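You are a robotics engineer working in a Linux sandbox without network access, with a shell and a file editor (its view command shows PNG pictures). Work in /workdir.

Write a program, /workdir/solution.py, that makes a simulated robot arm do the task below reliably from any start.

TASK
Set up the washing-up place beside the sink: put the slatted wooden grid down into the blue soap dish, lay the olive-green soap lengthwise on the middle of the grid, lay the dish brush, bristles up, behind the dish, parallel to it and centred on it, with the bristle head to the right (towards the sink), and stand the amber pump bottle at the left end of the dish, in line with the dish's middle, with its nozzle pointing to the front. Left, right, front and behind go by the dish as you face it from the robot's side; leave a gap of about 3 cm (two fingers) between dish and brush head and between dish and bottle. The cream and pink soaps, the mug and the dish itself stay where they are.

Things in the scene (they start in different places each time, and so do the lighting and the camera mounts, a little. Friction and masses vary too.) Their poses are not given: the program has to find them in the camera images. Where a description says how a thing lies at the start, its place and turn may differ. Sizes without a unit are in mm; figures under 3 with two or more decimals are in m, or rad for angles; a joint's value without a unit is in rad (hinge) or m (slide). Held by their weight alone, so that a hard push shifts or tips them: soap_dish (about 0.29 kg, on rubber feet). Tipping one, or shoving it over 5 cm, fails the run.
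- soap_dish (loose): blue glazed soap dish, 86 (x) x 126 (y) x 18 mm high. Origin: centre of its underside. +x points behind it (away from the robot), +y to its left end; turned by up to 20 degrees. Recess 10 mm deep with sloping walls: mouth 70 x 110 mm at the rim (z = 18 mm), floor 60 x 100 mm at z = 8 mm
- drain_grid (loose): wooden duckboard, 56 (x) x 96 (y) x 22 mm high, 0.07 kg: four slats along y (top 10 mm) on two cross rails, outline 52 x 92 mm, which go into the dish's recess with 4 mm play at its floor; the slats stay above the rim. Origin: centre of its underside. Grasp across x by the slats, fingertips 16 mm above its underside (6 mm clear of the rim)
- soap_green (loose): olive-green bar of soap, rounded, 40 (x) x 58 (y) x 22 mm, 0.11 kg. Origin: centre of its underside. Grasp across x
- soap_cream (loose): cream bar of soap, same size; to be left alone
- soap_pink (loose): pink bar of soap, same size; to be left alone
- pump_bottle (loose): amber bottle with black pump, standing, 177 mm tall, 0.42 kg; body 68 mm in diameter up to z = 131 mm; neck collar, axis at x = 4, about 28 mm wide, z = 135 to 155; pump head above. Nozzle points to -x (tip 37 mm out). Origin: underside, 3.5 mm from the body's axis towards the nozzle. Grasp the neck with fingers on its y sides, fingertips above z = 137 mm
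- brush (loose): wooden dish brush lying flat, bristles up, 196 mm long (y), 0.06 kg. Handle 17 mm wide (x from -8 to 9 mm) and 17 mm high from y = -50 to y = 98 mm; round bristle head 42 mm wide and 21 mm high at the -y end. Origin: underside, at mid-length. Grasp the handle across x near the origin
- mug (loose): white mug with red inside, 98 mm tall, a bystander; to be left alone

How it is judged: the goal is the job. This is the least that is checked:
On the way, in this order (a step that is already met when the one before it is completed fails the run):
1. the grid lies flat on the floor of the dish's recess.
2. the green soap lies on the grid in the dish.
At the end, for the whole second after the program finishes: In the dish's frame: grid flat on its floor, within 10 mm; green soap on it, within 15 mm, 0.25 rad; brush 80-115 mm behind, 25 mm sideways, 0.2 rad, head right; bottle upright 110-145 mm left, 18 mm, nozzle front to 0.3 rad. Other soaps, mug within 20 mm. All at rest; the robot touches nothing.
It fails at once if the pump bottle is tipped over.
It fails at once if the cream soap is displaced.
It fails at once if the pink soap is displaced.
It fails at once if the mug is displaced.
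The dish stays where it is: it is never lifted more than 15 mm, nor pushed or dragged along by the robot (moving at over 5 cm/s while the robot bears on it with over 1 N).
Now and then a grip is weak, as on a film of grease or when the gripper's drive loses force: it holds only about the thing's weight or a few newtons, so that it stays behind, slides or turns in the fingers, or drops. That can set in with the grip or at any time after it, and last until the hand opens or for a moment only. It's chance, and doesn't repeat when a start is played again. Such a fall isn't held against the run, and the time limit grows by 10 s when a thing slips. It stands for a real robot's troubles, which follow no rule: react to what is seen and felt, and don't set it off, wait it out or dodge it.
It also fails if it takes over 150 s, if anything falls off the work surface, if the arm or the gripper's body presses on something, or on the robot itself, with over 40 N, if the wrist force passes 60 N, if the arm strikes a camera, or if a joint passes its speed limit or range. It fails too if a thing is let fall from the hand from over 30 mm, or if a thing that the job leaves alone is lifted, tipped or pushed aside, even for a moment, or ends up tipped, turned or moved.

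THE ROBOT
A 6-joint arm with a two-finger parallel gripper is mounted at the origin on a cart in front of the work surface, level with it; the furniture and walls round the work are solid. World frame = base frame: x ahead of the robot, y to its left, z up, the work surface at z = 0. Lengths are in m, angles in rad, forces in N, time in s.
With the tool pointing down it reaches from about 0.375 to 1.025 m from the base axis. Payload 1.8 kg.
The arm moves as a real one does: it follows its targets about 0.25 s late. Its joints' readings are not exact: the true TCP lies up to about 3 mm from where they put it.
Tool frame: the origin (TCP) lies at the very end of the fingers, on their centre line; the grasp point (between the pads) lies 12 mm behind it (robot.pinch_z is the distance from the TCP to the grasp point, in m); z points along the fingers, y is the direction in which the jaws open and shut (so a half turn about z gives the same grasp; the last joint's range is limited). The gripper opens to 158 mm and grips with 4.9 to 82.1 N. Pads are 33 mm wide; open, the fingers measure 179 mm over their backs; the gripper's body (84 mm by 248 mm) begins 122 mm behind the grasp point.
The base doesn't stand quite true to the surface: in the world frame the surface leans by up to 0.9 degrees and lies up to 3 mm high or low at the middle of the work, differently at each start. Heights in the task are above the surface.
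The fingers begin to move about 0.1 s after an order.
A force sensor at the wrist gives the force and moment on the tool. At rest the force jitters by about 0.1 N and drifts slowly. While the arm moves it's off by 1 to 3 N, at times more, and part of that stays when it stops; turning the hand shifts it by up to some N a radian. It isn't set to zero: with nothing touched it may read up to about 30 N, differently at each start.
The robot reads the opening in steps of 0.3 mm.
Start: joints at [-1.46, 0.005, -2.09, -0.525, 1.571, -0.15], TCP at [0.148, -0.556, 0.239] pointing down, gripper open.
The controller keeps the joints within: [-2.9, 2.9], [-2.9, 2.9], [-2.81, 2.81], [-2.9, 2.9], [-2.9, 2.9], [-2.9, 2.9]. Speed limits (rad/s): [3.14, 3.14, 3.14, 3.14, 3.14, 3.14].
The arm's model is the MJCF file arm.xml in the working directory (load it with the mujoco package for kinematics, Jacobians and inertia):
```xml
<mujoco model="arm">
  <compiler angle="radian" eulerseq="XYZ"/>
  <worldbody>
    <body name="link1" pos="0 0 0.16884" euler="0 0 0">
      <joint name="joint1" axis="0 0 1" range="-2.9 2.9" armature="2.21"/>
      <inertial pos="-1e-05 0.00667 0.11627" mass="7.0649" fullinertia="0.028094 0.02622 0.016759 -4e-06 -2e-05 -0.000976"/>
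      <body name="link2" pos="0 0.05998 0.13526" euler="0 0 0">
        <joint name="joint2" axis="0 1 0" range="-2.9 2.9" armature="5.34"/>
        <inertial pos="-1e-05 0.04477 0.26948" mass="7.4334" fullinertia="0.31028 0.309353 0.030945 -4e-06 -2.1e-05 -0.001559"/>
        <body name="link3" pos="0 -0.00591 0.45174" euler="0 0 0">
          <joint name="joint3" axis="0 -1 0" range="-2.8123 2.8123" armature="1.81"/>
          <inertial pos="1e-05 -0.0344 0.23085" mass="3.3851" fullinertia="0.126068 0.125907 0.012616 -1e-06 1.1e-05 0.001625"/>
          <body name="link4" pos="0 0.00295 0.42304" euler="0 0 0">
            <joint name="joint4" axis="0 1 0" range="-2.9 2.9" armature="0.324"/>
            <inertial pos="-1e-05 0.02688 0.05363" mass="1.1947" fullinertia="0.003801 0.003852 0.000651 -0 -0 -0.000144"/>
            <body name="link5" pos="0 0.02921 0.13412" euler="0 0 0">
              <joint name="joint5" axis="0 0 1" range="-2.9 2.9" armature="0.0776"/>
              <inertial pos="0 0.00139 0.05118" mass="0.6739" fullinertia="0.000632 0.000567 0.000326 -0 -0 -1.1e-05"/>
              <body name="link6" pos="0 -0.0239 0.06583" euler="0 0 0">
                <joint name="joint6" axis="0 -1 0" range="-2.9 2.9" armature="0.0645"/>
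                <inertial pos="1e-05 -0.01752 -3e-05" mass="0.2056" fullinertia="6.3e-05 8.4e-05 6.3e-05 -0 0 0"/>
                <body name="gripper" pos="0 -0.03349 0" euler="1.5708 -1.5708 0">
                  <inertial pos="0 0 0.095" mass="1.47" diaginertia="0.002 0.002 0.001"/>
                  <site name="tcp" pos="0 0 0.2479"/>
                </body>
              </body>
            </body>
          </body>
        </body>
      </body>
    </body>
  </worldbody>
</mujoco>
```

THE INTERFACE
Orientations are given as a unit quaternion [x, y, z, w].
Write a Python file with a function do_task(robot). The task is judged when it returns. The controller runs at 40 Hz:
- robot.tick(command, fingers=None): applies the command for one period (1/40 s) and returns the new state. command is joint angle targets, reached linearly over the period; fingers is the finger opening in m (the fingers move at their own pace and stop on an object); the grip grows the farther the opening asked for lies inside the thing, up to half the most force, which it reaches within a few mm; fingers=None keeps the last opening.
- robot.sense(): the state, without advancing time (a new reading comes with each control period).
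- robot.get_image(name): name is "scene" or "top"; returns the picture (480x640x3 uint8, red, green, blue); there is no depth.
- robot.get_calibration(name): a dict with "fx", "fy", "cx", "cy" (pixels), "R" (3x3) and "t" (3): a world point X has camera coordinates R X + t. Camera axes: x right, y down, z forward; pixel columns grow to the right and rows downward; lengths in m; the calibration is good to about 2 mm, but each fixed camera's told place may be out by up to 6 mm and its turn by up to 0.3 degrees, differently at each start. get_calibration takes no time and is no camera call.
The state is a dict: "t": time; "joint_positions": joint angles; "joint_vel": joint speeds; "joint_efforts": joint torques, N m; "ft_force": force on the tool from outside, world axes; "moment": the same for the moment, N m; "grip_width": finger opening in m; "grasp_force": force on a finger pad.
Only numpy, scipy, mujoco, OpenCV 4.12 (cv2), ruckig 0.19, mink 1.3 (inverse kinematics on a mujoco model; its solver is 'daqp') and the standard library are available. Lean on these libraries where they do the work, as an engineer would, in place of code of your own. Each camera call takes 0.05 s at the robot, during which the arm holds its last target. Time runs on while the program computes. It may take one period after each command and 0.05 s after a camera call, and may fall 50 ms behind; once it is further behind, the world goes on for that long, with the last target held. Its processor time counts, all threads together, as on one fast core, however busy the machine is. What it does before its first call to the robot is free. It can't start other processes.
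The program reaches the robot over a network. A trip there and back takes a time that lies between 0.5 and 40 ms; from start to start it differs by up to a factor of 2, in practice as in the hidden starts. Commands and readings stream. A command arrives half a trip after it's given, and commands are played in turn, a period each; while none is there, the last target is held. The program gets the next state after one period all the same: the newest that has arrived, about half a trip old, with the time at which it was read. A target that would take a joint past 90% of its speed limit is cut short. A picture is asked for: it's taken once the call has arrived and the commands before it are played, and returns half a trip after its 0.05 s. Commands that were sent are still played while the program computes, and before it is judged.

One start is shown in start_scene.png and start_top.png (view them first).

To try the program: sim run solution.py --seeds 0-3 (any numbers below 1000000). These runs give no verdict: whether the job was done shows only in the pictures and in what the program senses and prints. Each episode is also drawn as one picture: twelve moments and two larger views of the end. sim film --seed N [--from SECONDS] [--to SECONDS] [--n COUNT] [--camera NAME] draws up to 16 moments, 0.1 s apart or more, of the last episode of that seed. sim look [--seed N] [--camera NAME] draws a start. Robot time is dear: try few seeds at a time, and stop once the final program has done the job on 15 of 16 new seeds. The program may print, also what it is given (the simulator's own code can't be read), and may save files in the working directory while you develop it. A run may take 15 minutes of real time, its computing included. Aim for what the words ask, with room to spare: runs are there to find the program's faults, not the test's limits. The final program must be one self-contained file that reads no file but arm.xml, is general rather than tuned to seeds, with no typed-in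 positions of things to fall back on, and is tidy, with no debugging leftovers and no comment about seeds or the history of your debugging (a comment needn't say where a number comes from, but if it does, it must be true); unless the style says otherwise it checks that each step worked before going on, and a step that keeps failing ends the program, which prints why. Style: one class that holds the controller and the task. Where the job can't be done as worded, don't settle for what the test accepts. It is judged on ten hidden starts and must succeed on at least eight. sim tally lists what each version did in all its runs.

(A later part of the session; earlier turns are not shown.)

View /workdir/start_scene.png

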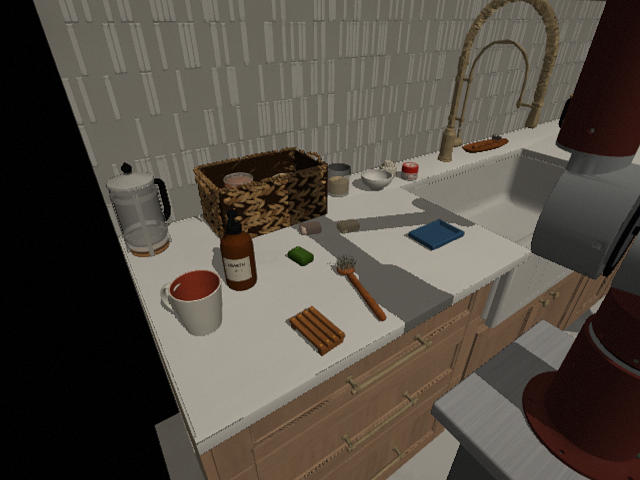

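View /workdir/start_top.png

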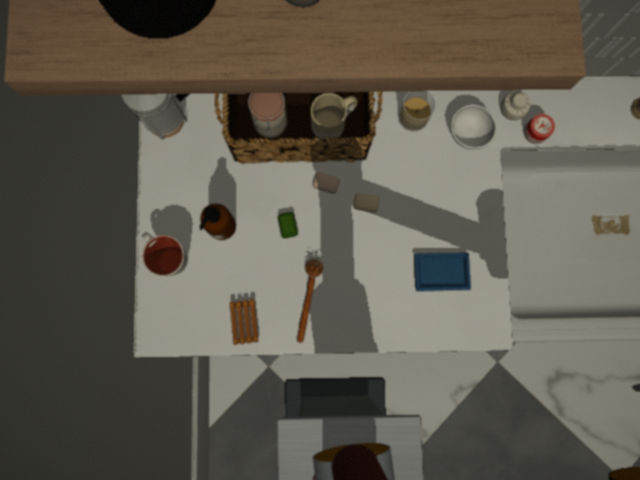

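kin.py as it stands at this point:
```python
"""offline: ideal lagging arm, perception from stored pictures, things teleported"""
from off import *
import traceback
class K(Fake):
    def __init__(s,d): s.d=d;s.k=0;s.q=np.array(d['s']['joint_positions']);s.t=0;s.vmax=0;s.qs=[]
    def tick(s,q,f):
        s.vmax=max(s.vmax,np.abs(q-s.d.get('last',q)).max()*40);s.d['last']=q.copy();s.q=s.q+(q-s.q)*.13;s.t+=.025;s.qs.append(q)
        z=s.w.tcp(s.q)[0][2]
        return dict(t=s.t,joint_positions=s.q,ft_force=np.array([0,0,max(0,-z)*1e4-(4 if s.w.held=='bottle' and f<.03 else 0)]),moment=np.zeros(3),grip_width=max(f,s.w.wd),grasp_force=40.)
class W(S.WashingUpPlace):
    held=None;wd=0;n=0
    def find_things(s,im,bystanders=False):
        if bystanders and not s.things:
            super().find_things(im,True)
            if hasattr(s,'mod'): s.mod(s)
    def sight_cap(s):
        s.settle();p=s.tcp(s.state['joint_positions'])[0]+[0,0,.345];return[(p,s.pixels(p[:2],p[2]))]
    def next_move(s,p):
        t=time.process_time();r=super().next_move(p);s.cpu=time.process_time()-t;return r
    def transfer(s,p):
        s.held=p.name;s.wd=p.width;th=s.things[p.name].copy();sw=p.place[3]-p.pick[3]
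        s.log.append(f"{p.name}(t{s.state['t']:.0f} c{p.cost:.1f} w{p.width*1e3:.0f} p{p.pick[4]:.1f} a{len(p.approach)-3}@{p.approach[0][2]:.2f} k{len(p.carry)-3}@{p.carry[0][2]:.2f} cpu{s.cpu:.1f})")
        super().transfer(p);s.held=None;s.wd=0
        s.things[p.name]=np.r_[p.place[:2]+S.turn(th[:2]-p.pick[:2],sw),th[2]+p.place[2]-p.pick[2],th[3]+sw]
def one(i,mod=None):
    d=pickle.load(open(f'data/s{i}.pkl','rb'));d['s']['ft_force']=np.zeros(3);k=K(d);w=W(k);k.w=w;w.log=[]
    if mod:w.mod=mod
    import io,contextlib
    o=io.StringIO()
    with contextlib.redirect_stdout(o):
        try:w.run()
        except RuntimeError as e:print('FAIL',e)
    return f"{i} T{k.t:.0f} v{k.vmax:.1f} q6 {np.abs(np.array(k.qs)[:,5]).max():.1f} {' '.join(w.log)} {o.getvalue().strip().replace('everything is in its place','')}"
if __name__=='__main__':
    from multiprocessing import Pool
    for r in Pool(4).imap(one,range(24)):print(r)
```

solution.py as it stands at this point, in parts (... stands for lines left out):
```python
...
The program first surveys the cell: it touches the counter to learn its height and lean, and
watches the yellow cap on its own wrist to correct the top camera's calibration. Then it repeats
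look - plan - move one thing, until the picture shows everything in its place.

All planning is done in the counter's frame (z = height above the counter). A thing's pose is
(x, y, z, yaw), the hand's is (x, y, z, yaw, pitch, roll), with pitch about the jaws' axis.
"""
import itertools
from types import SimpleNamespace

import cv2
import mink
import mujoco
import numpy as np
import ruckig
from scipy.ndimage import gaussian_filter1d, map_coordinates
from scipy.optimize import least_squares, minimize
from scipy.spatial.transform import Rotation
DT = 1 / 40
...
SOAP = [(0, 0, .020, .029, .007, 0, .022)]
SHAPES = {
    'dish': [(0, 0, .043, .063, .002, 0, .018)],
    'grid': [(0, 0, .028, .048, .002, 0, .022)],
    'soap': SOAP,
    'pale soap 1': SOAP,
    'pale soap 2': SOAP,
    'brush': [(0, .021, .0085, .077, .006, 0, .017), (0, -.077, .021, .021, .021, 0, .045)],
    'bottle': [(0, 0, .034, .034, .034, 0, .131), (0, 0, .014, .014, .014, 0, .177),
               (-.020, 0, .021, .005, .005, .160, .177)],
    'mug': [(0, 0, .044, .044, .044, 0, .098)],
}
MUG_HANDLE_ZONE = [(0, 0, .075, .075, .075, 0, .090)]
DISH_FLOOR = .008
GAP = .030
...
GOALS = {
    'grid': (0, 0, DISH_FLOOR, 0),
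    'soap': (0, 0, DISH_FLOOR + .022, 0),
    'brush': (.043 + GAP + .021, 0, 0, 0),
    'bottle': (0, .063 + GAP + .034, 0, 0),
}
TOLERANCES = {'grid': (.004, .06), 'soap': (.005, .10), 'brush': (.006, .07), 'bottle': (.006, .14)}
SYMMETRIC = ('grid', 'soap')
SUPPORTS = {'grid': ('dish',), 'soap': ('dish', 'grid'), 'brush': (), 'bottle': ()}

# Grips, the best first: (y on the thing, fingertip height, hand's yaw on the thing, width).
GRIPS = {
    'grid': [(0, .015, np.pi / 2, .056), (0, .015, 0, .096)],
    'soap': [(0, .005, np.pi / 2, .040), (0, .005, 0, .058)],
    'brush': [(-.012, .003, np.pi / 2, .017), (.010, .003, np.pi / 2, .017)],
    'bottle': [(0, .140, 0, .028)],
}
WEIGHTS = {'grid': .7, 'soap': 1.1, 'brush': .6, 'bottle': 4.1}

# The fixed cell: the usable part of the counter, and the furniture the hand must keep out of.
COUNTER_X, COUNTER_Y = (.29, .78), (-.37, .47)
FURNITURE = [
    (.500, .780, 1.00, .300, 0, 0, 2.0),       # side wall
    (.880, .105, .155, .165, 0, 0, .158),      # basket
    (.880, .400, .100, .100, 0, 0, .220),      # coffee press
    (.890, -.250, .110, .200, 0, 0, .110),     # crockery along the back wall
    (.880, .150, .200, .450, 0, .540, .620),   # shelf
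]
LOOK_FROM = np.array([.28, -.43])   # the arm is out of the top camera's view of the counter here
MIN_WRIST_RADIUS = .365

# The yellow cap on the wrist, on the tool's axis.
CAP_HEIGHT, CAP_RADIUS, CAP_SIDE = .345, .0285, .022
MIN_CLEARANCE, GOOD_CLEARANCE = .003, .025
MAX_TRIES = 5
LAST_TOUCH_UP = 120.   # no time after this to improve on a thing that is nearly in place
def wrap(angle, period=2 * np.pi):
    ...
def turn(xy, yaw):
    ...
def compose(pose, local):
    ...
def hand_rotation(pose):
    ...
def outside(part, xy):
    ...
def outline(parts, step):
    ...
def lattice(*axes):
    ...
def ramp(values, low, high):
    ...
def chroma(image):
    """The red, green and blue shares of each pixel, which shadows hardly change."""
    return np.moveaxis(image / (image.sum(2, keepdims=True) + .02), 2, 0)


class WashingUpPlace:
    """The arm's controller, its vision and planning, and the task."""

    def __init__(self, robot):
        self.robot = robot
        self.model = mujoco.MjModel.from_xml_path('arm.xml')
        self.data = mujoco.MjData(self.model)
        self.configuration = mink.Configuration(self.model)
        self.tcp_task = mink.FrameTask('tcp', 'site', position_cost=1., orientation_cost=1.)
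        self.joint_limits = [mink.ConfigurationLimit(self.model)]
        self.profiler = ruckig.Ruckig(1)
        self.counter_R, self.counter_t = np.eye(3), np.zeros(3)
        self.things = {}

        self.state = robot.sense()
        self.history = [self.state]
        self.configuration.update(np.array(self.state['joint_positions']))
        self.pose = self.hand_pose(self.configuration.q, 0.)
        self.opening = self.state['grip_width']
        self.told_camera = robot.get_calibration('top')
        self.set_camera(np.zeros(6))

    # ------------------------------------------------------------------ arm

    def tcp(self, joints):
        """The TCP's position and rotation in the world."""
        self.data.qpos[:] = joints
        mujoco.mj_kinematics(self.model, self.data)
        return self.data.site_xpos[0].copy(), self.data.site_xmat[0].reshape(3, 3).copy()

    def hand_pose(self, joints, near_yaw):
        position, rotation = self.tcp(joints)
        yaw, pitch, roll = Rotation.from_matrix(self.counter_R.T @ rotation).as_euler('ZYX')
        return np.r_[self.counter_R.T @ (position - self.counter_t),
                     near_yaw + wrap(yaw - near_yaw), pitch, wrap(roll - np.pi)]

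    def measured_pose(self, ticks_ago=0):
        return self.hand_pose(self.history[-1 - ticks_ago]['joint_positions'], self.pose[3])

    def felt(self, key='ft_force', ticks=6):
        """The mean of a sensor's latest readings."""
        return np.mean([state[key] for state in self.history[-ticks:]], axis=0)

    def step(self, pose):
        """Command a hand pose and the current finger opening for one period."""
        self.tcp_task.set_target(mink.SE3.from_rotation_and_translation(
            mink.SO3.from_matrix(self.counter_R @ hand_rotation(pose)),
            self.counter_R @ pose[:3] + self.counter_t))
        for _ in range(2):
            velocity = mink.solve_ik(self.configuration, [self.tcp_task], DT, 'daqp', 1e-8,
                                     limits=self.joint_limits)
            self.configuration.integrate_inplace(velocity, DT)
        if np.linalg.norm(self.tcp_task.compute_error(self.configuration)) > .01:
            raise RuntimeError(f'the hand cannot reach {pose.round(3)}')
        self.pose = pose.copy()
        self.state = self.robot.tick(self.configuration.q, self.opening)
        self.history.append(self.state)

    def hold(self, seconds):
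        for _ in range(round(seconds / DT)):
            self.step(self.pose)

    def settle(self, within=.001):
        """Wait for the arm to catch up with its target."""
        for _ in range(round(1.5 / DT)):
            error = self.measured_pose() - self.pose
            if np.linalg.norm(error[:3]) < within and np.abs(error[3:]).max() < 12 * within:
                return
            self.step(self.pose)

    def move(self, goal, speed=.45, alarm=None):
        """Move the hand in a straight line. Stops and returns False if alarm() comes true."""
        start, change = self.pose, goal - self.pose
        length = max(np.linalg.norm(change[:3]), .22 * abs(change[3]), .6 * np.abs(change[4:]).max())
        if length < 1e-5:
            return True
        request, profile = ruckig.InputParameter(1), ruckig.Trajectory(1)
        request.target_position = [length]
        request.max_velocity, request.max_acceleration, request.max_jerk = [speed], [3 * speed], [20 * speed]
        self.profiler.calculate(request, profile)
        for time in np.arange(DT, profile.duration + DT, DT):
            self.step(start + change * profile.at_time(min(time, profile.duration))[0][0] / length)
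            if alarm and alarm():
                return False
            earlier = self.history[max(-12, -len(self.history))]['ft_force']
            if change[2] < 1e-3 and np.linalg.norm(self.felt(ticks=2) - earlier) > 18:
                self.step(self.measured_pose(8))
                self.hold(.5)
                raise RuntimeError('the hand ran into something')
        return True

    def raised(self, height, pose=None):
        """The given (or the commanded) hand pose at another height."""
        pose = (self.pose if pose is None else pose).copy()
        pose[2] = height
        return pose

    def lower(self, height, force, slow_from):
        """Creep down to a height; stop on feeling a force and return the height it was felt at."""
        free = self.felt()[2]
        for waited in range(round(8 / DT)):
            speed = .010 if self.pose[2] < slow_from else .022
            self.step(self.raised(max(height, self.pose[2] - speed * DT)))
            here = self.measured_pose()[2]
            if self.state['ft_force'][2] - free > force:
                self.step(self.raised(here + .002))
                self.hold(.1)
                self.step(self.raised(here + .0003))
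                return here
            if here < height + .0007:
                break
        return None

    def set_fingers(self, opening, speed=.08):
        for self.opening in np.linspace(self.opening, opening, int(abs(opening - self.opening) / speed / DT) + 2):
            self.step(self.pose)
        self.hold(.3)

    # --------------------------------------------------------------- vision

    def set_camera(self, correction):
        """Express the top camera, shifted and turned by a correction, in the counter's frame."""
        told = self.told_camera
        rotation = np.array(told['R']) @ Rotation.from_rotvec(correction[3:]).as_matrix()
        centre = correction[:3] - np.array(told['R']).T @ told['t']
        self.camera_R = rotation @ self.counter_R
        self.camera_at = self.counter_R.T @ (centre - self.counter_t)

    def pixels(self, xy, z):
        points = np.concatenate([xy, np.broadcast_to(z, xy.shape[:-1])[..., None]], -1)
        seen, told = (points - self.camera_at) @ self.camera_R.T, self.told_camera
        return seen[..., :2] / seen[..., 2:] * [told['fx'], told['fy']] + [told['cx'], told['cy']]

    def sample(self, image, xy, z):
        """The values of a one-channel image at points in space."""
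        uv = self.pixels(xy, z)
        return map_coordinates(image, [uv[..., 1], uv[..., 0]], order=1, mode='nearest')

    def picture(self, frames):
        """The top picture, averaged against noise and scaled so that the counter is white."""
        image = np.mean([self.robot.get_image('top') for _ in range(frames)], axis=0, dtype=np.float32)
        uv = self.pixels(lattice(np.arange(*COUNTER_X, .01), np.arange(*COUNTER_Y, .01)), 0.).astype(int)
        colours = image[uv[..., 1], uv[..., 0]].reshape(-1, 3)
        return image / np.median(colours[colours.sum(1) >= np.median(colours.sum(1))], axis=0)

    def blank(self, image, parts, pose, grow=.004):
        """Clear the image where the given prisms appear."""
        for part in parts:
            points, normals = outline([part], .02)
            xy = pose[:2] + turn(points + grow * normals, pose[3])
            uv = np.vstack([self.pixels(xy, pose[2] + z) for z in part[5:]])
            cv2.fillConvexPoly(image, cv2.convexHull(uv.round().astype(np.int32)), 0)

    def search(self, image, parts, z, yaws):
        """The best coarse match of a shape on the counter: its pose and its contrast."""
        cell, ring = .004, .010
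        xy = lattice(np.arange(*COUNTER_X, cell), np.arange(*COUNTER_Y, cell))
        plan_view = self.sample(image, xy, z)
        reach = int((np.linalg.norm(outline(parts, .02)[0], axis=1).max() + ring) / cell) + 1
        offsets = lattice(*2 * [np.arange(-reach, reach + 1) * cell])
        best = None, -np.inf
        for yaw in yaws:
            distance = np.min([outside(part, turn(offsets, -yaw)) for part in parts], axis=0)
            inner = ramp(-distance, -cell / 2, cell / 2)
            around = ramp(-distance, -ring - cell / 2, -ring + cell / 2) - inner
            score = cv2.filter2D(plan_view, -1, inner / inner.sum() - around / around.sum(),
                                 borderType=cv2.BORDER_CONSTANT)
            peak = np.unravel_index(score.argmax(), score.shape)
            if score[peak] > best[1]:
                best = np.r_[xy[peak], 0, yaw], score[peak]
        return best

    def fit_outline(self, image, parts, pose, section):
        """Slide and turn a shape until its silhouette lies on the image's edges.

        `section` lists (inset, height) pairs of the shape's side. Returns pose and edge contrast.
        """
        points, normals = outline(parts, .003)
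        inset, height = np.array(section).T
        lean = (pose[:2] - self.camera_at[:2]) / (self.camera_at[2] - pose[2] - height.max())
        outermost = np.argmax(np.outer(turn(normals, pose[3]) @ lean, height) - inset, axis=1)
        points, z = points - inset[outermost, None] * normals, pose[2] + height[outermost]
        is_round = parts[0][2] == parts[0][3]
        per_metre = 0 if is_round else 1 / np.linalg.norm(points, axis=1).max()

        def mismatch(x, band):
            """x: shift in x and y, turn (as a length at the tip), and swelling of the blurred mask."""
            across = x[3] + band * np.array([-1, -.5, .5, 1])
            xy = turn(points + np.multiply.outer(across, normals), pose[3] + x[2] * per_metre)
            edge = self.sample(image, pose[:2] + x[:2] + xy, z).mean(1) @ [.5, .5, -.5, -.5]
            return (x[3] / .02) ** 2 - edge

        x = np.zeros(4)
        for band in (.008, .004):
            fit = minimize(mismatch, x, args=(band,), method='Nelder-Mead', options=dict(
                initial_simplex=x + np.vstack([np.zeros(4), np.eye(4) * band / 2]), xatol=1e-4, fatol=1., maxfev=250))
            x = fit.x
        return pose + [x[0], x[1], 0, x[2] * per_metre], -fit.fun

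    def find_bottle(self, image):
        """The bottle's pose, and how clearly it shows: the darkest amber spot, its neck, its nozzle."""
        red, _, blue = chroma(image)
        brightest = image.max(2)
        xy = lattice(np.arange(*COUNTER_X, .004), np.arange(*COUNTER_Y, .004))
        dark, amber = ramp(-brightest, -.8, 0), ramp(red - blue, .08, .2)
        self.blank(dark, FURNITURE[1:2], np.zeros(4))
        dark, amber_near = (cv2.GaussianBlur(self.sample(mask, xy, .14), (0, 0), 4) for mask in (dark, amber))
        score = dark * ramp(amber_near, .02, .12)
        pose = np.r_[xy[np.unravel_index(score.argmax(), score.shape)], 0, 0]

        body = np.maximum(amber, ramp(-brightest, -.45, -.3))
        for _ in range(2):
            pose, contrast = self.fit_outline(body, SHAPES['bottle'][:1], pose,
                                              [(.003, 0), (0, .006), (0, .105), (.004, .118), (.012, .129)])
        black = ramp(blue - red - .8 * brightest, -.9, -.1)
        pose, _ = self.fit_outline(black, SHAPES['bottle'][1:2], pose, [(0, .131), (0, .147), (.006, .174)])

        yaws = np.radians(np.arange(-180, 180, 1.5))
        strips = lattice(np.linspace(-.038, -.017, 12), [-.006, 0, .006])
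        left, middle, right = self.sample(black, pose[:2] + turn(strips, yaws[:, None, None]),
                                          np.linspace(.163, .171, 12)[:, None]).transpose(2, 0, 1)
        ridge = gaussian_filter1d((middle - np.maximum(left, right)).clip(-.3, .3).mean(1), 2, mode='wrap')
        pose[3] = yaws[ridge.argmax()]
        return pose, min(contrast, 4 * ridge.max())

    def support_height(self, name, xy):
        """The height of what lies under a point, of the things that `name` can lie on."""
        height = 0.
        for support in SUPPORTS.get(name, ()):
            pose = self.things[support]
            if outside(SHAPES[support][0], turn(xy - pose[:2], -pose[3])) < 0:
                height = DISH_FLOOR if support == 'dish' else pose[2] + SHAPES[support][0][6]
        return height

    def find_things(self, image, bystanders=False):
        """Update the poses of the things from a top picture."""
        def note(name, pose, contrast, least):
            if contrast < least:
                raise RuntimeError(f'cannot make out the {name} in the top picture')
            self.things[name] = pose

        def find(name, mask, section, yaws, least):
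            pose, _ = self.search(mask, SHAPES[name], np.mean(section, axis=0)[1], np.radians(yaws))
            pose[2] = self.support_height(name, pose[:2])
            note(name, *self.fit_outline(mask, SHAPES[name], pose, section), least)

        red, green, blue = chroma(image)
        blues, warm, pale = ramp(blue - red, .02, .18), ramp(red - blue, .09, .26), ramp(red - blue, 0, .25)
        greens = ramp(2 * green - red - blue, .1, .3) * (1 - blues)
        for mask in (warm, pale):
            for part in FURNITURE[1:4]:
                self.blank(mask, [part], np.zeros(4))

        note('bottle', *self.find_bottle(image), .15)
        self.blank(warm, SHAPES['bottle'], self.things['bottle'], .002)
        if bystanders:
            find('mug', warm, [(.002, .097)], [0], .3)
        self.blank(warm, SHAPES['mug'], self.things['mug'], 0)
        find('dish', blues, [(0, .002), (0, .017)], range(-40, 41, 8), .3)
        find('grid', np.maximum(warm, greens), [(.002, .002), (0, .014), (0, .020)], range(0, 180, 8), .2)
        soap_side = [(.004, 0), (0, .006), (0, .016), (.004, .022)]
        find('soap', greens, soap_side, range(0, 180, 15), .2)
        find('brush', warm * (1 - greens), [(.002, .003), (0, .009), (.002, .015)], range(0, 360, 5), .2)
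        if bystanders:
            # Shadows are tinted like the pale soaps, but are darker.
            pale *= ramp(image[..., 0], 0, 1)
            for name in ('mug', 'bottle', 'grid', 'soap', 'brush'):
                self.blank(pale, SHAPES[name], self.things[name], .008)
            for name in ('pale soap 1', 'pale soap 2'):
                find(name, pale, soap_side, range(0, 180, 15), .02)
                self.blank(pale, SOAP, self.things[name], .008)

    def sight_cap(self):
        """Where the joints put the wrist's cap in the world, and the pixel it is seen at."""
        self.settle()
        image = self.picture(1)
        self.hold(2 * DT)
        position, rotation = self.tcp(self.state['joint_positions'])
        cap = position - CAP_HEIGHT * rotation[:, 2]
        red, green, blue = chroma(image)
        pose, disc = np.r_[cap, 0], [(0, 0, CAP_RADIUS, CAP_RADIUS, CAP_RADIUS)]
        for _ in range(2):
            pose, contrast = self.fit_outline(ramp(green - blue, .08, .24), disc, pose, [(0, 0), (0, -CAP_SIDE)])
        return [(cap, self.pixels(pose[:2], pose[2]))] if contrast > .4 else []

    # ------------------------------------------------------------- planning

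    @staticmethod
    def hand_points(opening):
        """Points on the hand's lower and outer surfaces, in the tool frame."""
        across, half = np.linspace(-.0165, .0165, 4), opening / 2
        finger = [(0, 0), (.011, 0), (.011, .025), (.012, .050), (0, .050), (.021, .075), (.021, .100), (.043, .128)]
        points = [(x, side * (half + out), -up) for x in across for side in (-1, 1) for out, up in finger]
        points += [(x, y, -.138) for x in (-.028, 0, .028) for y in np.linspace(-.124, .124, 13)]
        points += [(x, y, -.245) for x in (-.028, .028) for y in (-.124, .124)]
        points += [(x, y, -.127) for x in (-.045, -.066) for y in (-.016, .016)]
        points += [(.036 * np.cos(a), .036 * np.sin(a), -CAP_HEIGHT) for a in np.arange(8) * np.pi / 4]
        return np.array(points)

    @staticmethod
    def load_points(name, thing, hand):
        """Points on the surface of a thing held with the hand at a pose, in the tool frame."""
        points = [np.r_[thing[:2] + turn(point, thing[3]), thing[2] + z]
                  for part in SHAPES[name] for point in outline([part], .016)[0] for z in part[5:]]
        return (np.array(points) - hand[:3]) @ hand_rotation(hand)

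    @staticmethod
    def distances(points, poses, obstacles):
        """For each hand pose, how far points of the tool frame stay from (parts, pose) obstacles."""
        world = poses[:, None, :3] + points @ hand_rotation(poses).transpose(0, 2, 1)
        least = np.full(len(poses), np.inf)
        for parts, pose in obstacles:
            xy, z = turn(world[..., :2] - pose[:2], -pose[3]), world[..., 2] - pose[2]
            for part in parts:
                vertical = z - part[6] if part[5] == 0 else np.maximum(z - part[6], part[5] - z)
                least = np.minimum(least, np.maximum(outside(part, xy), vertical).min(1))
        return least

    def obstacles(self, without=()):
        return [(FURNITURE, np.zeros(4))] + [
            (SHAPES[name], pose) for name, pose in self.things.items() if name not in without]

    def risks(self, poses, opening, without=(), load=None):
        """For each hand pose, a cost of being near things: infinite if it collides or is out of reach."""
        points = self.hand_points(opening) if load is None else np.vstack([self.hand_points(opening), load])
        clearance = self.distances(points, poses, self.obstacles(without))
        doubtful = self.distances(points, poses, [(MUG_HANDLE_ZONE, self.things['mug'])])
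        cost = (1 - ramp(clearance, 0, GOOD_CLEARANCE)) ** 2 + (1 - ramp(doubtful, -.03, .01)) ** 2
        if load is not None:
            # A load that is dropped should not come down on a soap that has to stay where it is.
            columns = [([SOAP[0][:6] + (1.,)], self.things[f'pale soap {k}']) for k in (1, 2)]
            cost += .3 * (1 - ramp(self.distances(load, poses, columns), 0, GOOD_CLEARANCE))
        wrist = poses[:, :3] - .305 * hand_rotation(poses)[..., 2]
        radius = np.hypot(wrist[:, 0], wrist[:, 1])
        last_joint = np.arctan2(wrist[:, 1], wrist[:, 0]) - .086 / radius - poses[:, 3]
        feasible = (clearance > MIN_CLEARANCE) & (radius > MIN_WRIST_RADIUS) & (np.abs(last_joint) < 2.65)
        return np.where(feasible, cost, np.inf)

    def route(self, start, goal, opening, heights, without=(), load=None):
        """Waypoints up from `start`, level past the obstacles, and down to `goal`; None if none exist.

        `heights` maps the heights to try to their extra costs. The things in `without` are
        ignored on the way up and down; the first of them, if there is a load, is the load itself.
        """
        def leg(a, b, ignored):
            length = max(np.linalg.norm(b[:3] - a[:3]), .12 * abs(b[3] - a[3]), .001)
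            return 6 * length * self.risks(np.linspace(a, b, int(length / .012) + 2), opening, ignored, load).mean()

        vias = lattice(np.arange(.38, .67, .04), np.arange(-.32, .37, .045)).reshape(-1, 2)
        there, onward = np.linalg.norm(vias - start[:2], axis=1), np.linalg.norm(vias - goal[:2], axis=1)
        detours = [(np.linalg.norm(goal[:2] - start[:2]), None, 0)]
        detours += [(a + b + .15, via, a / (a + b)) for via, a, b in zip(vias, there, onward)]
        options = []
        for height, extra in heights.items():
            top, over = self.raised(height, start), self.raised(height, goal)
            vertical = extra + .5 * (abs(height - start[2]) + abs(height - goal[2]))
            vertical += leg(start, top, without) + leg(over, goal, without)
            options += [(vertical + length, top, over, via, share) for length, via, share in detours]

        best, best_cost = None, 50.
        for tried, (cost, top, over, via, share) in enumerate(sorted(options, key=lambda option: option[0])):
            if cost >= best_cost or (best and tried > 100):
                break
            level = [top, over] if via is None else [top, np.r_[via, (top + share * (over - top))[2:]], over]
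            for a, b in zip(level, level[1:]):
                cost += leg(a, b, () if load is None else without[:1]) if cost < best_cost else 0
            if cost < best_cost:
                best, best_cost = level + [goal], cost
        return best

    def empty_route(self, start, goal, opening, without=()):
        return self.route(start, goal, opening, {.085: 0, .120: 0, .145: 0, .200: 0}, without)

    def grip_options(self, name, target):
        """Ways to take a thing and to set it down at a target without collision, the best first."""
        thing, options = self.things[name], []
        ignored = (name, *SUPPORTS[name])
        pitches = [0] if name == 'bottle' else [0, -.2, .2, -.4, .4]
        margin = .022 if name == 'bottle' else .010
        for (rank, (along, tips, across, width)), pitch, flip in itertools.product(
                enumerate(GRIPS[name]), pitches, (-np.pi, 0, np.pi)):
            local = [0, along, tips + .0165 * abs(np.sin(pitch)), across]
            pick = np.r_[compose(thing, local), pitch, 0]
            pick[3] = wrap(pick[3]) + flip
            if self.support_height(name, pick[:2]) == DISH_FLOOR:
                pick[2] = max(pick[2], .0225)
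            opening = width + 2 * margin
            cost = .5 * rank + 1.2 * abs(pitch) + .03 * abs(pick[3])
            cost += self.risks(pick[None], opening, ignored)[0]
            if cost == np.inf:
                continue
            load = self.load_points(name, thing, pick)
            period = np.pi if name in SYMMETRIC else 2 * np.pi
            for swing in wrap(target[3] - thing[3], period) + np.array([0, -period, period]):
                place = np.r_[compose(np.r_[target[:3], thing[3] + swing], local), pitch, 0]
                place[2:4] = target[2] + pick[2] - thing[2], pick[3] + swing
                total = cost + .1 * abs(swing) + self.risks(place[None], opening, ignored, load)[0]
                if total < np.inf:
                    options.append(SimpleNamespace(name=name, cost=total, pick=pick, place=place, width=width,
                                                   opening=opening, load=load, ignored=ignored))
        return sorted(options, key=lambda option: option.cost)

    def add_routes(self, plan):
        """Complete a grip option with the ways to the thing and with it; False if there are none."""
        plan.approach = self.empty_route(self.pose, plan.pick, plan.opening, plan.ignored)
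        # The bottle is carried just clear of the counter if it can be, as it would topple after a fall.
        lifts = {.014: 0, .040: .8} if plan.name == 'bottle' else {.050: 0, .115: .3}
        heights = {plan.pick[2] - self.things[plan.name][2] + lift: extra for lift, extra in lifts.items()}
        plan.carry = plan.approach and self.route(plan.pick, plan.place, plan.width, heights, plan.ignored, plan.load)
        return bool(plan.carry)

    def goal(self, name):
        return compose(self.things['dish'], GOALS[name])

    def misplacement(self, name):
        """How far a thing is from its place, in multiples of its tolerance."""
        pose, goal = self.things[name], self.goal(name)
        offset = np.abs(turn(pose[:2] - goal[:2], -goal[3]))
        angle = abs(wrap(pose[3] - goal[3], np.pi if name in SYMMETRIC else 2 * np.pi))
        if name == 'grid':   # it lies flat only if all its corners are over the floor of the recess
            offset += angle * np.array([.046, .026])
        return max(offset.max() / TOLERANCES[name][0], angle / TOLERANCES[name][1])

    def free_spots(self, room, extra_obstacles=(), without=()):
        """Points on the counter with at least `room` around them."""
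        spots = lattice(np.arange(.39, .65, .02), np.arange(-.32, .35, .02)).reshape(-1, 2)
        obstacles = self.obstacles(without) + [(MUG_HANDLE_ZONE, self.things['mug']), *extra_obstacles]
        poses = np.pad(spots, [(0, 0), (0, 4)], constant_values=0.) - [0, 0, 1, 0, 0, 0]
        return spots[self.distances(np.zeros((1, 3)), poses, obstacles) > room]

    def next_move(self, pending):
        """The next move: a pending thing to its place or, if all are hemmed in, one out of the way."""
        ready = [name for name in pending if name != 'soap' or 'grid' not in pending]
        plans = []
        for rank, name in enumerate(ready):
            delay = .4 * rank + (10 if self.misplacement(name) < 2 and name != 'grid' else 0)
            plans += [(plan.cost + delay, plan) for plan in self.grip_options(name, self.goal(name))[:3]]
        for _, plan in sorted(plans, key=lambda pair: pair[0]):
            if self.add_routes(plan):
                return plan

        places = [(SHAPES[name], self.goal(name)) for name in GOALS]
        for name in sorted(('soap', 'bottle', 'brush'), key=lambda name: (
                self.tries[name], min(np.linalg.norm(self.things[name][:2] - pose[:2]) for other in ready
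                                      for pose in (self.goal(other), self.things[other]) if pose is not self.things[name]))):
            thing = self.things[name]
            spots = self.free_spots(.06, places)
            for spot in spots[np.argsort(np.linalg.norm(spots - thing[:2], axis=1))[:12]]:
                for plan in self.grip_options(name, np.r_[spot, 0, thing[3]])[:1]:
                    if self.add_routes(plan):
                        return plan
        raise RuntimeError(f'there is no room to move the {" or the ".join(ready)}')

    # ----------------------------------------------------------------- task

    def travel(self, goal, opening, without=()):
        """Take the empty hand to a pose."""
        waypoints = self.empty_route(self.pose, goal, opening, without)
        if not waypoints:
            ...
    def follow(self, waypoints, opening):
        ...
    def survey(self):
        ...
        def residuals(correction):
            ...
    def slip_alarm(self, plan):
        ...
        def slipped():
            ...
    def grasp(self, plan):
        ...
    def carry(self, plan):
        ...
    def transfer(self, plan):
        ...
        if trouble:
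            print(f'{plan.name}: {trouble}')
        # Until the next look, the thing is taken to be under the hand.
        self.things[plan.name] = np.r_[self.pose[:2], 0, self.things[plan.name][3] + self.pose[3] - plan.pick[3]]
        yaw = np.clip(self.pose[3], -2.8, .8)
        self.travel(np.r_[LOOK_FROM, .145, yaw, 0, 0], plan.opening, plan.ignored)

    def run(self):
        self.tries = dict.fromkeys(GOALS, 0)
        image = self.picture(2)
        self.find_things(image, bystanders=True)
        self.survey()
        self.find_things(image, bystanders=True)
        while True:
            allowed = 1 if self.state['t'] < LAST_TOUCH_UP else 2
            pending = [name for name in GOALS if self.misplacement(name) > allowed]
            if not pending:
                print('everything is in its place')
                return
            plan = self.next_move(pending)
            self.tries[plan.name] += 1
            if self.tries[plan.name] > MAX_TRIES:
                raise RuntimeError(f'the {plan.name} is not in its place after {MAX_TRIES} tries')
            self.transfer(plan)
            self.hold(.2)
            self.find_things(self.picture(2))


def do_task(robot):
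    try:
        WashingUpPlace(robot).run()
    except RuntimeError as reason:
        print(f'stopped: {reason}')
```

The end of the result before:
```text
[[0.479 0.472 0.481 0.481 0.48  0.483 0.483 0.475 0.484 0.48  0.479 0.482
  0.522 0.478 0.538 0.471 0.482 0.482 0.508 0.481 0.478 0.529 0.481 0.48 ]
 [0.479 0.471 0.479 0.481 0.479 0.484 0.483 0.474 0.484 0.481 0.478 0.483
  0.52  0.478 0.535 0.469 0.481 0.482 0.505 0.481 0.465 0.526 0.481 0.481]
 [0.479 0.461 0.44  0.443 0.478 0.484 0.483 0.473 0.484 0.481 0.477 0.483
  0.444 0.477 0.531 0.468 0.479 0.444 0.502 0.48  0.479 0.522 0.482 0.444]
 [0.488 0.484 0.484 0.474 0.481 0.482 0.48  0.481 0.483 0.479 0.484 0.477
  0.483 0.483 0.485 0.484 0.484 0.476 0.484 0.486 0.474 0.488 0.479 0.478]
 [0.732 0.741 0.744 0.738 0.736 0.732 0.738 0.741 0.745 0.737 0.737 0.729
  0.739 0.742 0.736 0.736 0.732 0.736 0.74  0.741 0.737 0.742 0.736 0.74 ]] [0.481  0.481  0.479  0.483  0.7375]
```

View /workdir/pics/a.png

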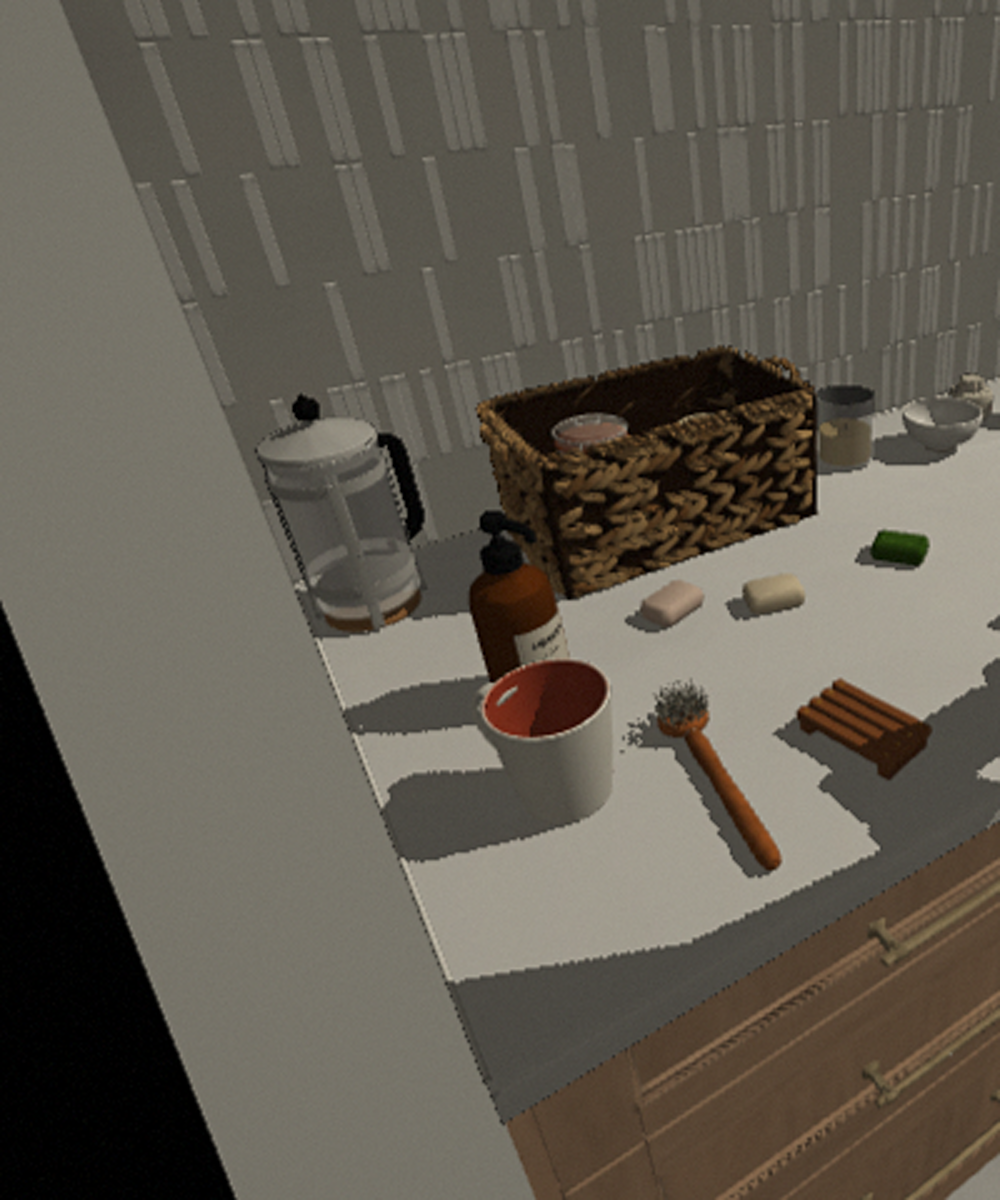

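```bash
cd /workdir; python - <<'E'
s=open('solution.py').read()
s=s.replace("'bottle': [(0, .140, 0, .028)],","'bottle': [(0, .140, 0, .028), (0, .095, .9, .068), (0, .095, -.9, .068)],")
s=s.replace("(.880, .105, .155, .165, 0, 0, .158)","(.880, .105, .151, .165, 0, 0, .158)")
s=s.replace("(.880, .150, .200, .450, 0, .540, .620)","(.880, .150, .205, .450, 0, .550, .620)")
a=s.index("    def grip_options");b=s.index("    def add_routes")
s=s[:a]+'''    def grip_options(self, name, target):
        """Ways to take a thing and to set it down at a target without collision, the best first."""
        thing, ignored, options = self.things[name], (name, *SUPPORTS[name]), []
        upright = np.r_[thing, 0, 0]
        if self.distances(self.load_points(name, thing, upright), np.array([upright, np.r_[target, 0, 0]]),
                          self.obstacles(ignored))[1] < MIN_CLEARANCE:
            return []
        period = np.pi if name in SYMMETRIC else 2 * np.pi
        swings = wrap(target[3] - thing[3], period) + np.array([0, -period, period])
        pitches = [0] if name == 'bottle' else [0, -.2, .2, -.4, .4, -.55, .55]
        pitch, flip, swing = lattice(pitches, [-np.pi, 0, np.pi], swings).reshape(-1, 3).T

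        for rank, (along, tips, across, width) in enumerate(GRIPS[name]):
            x, y, z, yaw = compose(thing, [0, along, tips, across])
            if thing[2] == DISH_FLOOR:
                z = max(z, .0225)   # the fingertips have to stay above the dish's rim
            picks = np.column_stack(np.broadcast_arrays(x, y, z + .0165 * np.abs(np.sin(pitch)),
                                                        wrap(yaw) + flip, pitch, 0))
            places = picks + np.column_stack(np.broadcast_arrays(0, 0, target[2] - thing[2], swing, 0, 0))
            places[:, :2] = target[:2] + turn(np.array([0, along]), thing[3] + swing)
            opening = width + (.044 if name == 'bottle' else .020)
            costs = .5 * min(rank, 1) + 1.2 * np.abs(pitch) + .03 * np.abs(picks[:, 3]) + .1 * np.abs(swing)
            usable = np.flatnonzero(self.within_reach(picks) & self.within_reach(places))
            if len(usable):
                costs[usable] += sum(self.risks(poses[usable], opening, (name,)) for poses in (picks, places))
            options += [SimpleNamespace(name=name, cost=costs[k], pick=picks[k], place=places[k], width=width,
                                        opening=opening, ignored=ignored) for k in usable if costs[k] < np.inf]
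        return sorted(options, key=lambda option: option.cost)

'''+s[b:]
s=s.replace('''        if self.distances(self.load_points(name, thing, upright), np.array([upright, np.r_[target, 0, 0]]),
                          self.obstacles(ignored))[1] < MIN_CLEARANCE:
''','''        body = self.load_points(name, thing, upright)
        if self.distances(body, np.array([upright, np.r_[target, 0, 0]]), self.obstacles(ignored))[1] < MIN_CLEARANCE:
''').replace('''        upright = np.r_[thing, 0, 0]
        body = self.load_points(name, thing, upright)
        if self.distances(body, np.array([upright, np.r_[target, 0, 0]]), self.obstacles(ignored))[1] < MIN_CLEARANCE:
''','''        body = self.load_points(name, thing, np.r_[thing, 0, 0])
        if self.distances(body, np.r_[target, 0, 0][None], self.obstacles(ignored))[0] < MIN_CLEARANCE:
''')
s=s.replace('''        plan.carry = plan.approach and self.route(plan.pick, plan.place, plan.width, heights, plan.ignored, plan.load)
''','''        load = self.load_points(plan.name, self.things[plan.name], plan.pick)
        plan.carry = plan.approach and self.route(plan.pick, plan.place, plan.width, heights, plan.ignored, load)
''')
a=s.index("        wrist = poses[:, :3] - .305");b=s.index("    def route(")
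s=s[:a]+'''        return np.where((clearance > MIN_CLEARANCE) & self.within_reach(poses), cost, np.inf)

'''+s[b:]
s=s.replace('''    def risks(''','''    @staticmethod
    def within_reach(poses):
        """Whether the wrist keeps clear of the arm's column, and the last joint within its range."""
        wrist = poses[:, :3] - .305 * hand_rotation(poses)[..., 2]
        radius = np.hypot(wrist[:, 0], wrist[:, 1])
        last_joint = np.arctan2(wrist[:, 1], wrist[:, 0]) - .086 / radius - poses[:, 3]
        return (radius > MIN_WRIST_RADIUS) & (np.abs(last_joint) < 2.65)

    def risks(''')
a=s.index("    def next_move");b=s.index("    # ----------------------------------------------------------------- task")
s=s[:a]+'''    @contextlib.contextmanager
    def supposing(self, name, pose):
        actual, self.things[name] = self.things[name], pose
        yield
        self.things[name] = actual

    def first_moves(self, pending, thorough=False):
        """For the pending things that can go to their places now: (cost of all the rest, grip options)."""
        moves = []
        for rank, name in enumerate(pending):
            if name == 'soap' and 'grid' in pending:
                continue
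            if not thorough and moves and min(cost for cost, _ in moves) < .25 * (rank + len(pending)):
                break
            options = self.grip_options(name, self.goal(name))
            if options:
                rest = [other for other in pending if other != name]
                with self.supposing(name, self.goal(name)):
                    later = min((cost for cost, _ in self.first_moves(rest)), default=20 * len(rest))
                moves.append((options[0].cost + .25 * rank + later, options))
        return sorted(moves, key=lambda move: move[0])

    def next_move(self, pending):
        """The next move: a pending thing to its place or, if all are hemmed in, one out of the way."""
        for thorough in (False, True):
            for _, options in self.first_moves(pending, thorough):
                for plan in options[:4]:
                    if self.add_routes(plan):
                        return plan
        places = [(SHAPES[name], self.goal(name)) for name in GOALS]
        for name in sorted(GOALS, key=lambda name: name not in pending):
            thing = self.things[name]
            spots = self.free_spots(.06, places)
            for spot in spots[np.argsort(np.linalg.norm(spots - thing[:2], axis=1))[:60:10]]:
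                aside = np.r_[spot, 0, thing[3]]
                for plan in self.grip_options(name, aside)[:1]:
                    with self.supposing(name, aside):
                        helps = bool(self.first_moves(pending))
                    if helps and self.add_routes(plan):
                        return plan
        raise RuntimeError(f'there is no room to move the {" or the ".join(pending)}')

'''+s[b:]
s=s.replace("def free_spots(self, room, extra_obstacles=(), without=()):","def free_spots(self, room, extra_obstacles=()):").replace("self.obstacles(without) + [(MUG_HANDLE_ZONE","self.obstacles() + [(MUG_HANDLE_ZONE")
s=s.replace("import itertools\n","import contextlib\nimport itertools\n")
a=s.index("    def run(self)");b=s.index("def do_task")
s=s[:a]+'''    def pending(self):
        """The things still to be moved. Those that are nearly in place wait until the others are."""
        off = {name: self.misplacement(name) for name in GOALS}
        self.placed = {name for name in GOALS if off[name] <= (1.5 if name in self.placed else 1)}
        if 'grid' not in self.placed:
            self.placed.discard('soap')
        unplaced = [name for name in GOALS if name not in self.placed]
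        urgent = [name for name in unplaced if off[name] > 2 or 'grid' in unplaced]
        return urgent or (unplaced if self.state['t'] < LAST_TOUCH_UP else [])

    def run(self):
        image = self.picture(2)
        self.find_things(image, bystanders=True)
        self.survey()
        self.find_things(image, bystanders=True)
        tries = dict.fromkeys(GOALS, 0)
        while pending := self.pending():
            plan = self.next_move(pending)
            tries[plan.name] += 1
            if tries[plan.name] > MAX_TRIES:
                raise RuntimeError(f'the {plan.name} is not in its place after {MAX_TRIES} tries')
            self.transfer(plan)
            self.hold(.2)
            self.find_things(self.picture(2))
        for name in GOALS:
            x, y = turn(self.things[name][:2] - self.goal(name)[:2], -self.goal(name)[3])
            angle = wrap(self.things[name][3] - self.goal(name)[3], np.pi if name in SYMMETRIC else 2 * np.pi)
            print(f'{name}: seen {1000 * x:+.1f} mm, {1000 * y:+.1f} mm, {angle:+.2f} rad from its place')


'''+s[b:]
s=s.replace("        self.things = {}\n","        self.things, self.placed = {}, set()\n")
open('solution.py','w').write(s)
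k=open('kin.py').read()
k=k.replace("o.getvalue().strip().replace('everything is in its place','')","[l for l in o.getvalue().splitlines() if 'seen' not in l]").replace("v{k.vmax:.1f}","v{(np.abs(np.diff(k.qs,axis=0)).max(0)*40).round(1)}@{np.abs(np.diff(k.qs,axis=0)).max(1).argmax()/40:.0f}")
open('kin.py','w').write(k)
E
export OMP_NUM_THREADS=1; time python kin.py
```

```text
0 T86 v[1.2 1.  1.1 1.2 0.  1.9]@54 q6 2.4 grid(t20 c0.7 w56 p0.0 a0@0.12 k1@0.07 cpu0.3) soap(t36 c0.8 w40 p0.0 a0@0.09 k1@0.06 cpu0.3) brush(t52 c0.1 w17 p0.0 a0@0.09 k0@0.05 cpu0.0) bottle(t68 c0.1 w28 p0.0 a1@0.20 k0@0.15 cpu0.5) []
1 T85 v[1.1 0.8 0.8 0.9 0.  3. ]@36 q6 2.0 grid(t19 c0.8 w56 p0.0 a0@0.12 k0@0.07 cpu0.2) soap(t35 c0.7 w40 p0.0 a0@0.09 k0@0.06 cpu0.1) brush(t49 c0.2 w17 p0.0 a0@0.09 k0@0.05 cpu0.0) bottle(t65 c0.1 w28 p0.0 a0@0.20 k1@0.15 cpu0.8) []
2 T83 v[1.1 0.9 0.8 1.  0.  2. ]@51 q6 2.0 grid(t19 c0.8 w56 p0.0 a0@0.09 k0@0.07 cpu0.2) soap(t35 c0.8 w40 p0.0 a0@0.09 k0@0.06 cpu0.1) brush(t49 c0.2 w17 p0.0 a0@0.09 k0@0.05 cpu0.0) bottle(t66 c0.1 w28 p0.0 a0@0.14 k1@0.15 cpu0.1) []
3 T87 v[1.5 0.9 1.  1.  0.7 1.4]@52 q6 1.4 grid(t20 c1.3 w56 p0.0 a0@0.20 k1@0.07 cpu0.4) soap(t38 c1.3 w40 p-0.4 a0@0.09 k1@0.06 cpu0.2) brush(t54 c0.2 w17 p0.0 a0@0.09 k0@0.05 cpu0.0) bottle(t70 c0.1 w28 p0.0 a0@0.20 k0@0.15 cpu0.0) []
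4 T82 v[1.2 0.8 0.9 0.9 0.  1.9]@51 q6 2.0 grid(t19 c1.3 w96 p0.0 a0@0.12 k1@0.07 cpu0.5) soap(t35 c0.8 w40 p0.0 a0@0.09 k0@0.06 cpu0.0) brush(t50 c0.2 w17 p0.0 a0@0.14 k1@0.05 cpu0.4) bottle(t67 c0.0 w28 p0.0 a0@0.20 k0@0.15 cpu0.0) []
5 T87 v[1.2 0.8 0.8 0.9 0.  1.9]@52 q6 2.0 grid(t19 c0.7 w56 p0.0 a0@0.12 k1@0.07 cpu0.3) soap(t35 c0.8 w40 p0.0 a0@0.09 k0@0.06 cpu0.2) brush(t50 c0.2 w17 p0.0 a0@0.09 k1@0.05 cpu0.1) bottle(t67 c0.1 w28 p0.0 a0@0.20 k1@0.15 cpu0.1) []
6 T85 v[1.2 0.8 0.7 0.9 0.5 1.7]@52 q6 2.2 grid(t19 c0.8 w56 p0.0 a0@0.12 k0@0.07 cpu0.2) soap(t34 c1.8 w40 p-0.4 a0@0.09 k1@0.06 cpu0.1) brush(t50 c0.2 w17 p0.0 a0@0.09 k0@0.05 cpu0.0) bottle(t67 c0.1 w28 p0.0 a0@0.20 k0@0.15 cpu0.0) []
7 T88 v[1.2 0.8 0.8 0.9 0.2 1.9]@20 q6 2.0 grid(t19 c0.7 w56 p0.0 a0@0.09 k1@0.07 cpu0.3) soap(t36 c1.0 w40 p-0.2 a0@0.09 k1@0.06 cpu0.2) brush(t52 c0.2 w17 p0.0 a0@0.09 k1@0.05 cpu0.3) bottle(t70 c0.1 w28 p0.0 a0@0.14 k1@0.15 cpu0.2) []
8 T80 v[1.2 0.8 0.9 0.9 0.  2.4]@20 q6 2.3 grid(t19 c0.7 w56 p0.0 a0@0.09 k0@0.07 cpu0.2) soap(t35 c0.7 w40 p0.0 a0@0.09 k0@0.06 cpu0.1) brush(t49 c0.6 w17 p0.0 a0@0.12 k0@0.05 cpu0.1) bottle(t67 c0.8 w68 p0.0 a0@0.14 k1@0.11 cpu0.1) ['bottle: its weight is not in the hand']
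9 T85 v[1.2 0.8 1.  0.9 0.  2.2]@36 q6 2.2 grid(t19 c0.8 w56 p0.0 a0@0.09 k0@0.07 cpu0.1) soap(t34 c0.7 w40 p0.0 a0@0.09 k0@0.06 cpu0.0) brush(t49 c0.2 w17 p0.0 a1@0.09 k0@0.05 cpu0.1) bottle(t66 c0.1 w28 p0.0 a0@0.20 k1@0.15 cpu0.1) []
10 T89 v[1.2 1.3 1.  1.4 0.6 2.1]@20 q6 2.2 grid(t20 c0.9 w56 p0.0 a0@0.12 k1@0.07 cpu0.4) soap(t36 c1.5 w40 p-0.6 a0@0.09 k1@0.06 cpu0.2) brush(t52 c0.2 w17 p0.0 a0@0.09 k1@0.05 cpu0.2) bottle(t69 c0.1 w28 p0.0 a0@0.20 k1@0.15 cpu0.6) []
11 T84 v[1.2 0.9 0.8 1.  0.  1.2]@7 q6 1.3 grid(t19 c0.8 w56 p0.0 a0@0.09 k0@0.07 cpu0.1) soap(t34 c0.8 w40 p0.0 a0@0.09 k0@0.06 cpu0.1) brush(t48 c0.2 w17 p0.0 a0@0.09 k0@0.05 cpu0.0) bottle(t65 c0.1 w28 p0.0 a0@0.20 k0@0.15 cpu0.0) []
12 T85 v[1.1 0.8 0.9 0.9 0.  1.7]@52 q6 2.0 grid(t19 c0.8 w56 p0.0 a0@0.12 k0@0.07 cpu0.2) soap(t34 c0.7 w40 p0.0 a0@0.09 k1@0.06 cpu0.1) brush(t51 c0.2 w17 p0.0 a0@0.09 k0@0.05 cpu0.0) bottle(t67 c0.1 w28 p0.0 a0@0.20 k0@0.15 cpu0.0) []
13 T85 v[1.  0.8 0.9 0.9 0.1 2.3]@20 q6 1.8 grid(t20 c1.2 w96 p0.0 a0@0.12 k1@0.07 cpu0.5) soap(t36 c1.5 w58 p-0.2 a0@0.09 k1@0.06 cpu0.4) brush(t52 c0.2 w17 p0.0 a0@0.09 k0@0.05 cpu0.2) bottle(t69 c0.0 w28 p0.0 a1@0.14 k1@0.15 cpu0.8) []
14 T86 v[1.2 0.8 1.  0.9 0.7 1.9]@54 q6 2.5 grid(t21 c1.3 w56 p-0.4 a0@0.12 k0@0.07 cpu0.5) soap(t36 c1.9 w40 p-0.4 a0@0.14 k0@0.13 cpu0.3) brush(t53 c0.7 w17 p0.0 a0@0.09 k1@0.05 cpu0.5) bottle(t71 c0.1 w28 p0.0 a0@0.20 k0@0.15 cpu0.0) []
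15 T86 v[1.1 0.8 0.8 1.  0.6 2.4]@20 q6 2.0 grid(t19 c0.7 w56 p0.0 a0@0.09 k0@0.07 cpu0.3) soap(t35 c1.3 w40 p-0.4 a0@0.14 k0@0.06 cpu0.1) brush(t49 c0.2 w17 p0.0 a0@0.09 k0@0.05 cpu0.2) bottle(t66 c0.0 w28 p0.0 a0@0.20 k1@0.15 cpu0.1) []
16 T87 v[1.2 1.2 1.1 1.4 0.  2. ]@36 q6 2.2 grid(t20 c0.8 w56 p0.0 a0@0.12 k0@0.07 cpu0.2) soap(t34 c0.8 w40 p0.0 a0@0.09 k0@0.06 cpu0.1) brush(t49 c0.2 w17 p0.0 a1@0.09 k0@0.05 cpu0.1) bottle(t67 c0.4 w28 p0.0 a0@0.20 k1@0.15 cpu0.6) []
17 T86 v[1.2 1.1 1.1 1.3 0.2 2. ]@22 q6 2.1 grid(t21 c0.7 w56 p0.0 a0@0.20 k0@0.07 cpu0.2) soap(t37 c1.8 w58 p-0.2 a0@0.09 k0@0.06 cpu0.1) brush(t52 c0.2 w17 p0.0 a0@0.09 k0@0.05 cpu0.0) bottle(t69 c0.0 w28 p0.0 a0@0.20 k0@0.15 cpu0.0) []
18 T81 v[1.2 0.9 1.  1.  0.  2.3]@15 q6 2.0 grid(t20 c0.7 w56 p0.0 a0@0.09 k0@0.07 cpu0.3) soap(t34 c1.3 w58 p0.0 a0@0.09 k1@0.06 cpu0.3) brush(t51 c0.2 w17 p0.0 a0@0.09 k0@0.05 cpu0.1) bottle(t68 c1.2 w68 p0.0 a0@0.12 k0@0.11 cpu0.0) ['bottle: its weight is not in the hand']
19 T88 v[1.2 1.  1.1 1.2 0.4 2.1]@20 q6 1.4 grid(t19 c1.0 w56 p0.2 a0@0.12 k1@0.07 cpu0.4) soap(t36 c1.2 w58 p0.0 a0@0.09 k1@0.06 cpu0.2) brush(t53 c0.3 w17 p0.0 a1@0.14 k1@0.05 cpu0.9) bottle(t71 c0.0 w28 p0.0 a0@0.20 k0@0.15 cpu0.0) []
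20 T86 v[1.2 1.3 1.1 1.5 0.  2.2]@20 q6 2.3 grid(t19 c0.8 w56 p0.0 a0@0.12 k0@0.07 cpu0.3) soap(t34 c0.8 w40 p0.0 a0@0.09 k0@0.06 cpu0.1) brush(t49 c0.3 w17 p0.0 a0@0.09 k0@0.05 cpu0.1) bottle(t66 c0.1 w28 p0.0 a0@0.20 k0@0.15 cpu0.1) []
21 T88 v[1.2 0.9 1.  1.  0.4 1.7]@20 q6 1.8 grid(t19 c1.8 w96 p0.2 a0@0.12 k1@0.07 cpu0.5) soap(t36 c1.2 w58 p0.0 a0@0.09 k1@0.06 cpu0.2) brush(t52 c0.5 w17 p0.2 a0@0.20 k1@0.06 cpu0.3) bottle(t71 c0.0 w28 p0.0 a0@0.20 k0@0.15 cpu0.0) []
22 T85 v[1.2 1.  0.7 1.2 0.  2.1]@21 q6 2.2 grid(t20 c0.9 w56 p0.0 a0@0.12 k1@0.07 cpu0.4) soap(t37 c0.8 w40 p0.0 a0@0.09 k0@0.06 cpu0.0) brush(t51 c0.2 w17 p0.0 a1@0.09 k1@0.05 cpu0.5) bottle(t70 c0.0 w28 p0.0 a0@0.20 k0@0.15 cpu0.0) []
23 T68 v[1.2 0.8 0.8 1.1 0.8 2.7]@20 q6 2.0 grid(t19 c0.7 w56 p0.0 a0@0.09 k1@0.07 cpu0.2) soap(t36 c1.4 w40 p-0.4 a0@0.09 k0@0.06 cpu0.1) brush(t51 c0.2 w17 p0.0 a0@0.09 k1@0.05 cpu0.3) ['FAIL there is no room to move the bottle']

real	0m15.662s
user	0m57.529s
sys	0m0.761s
```

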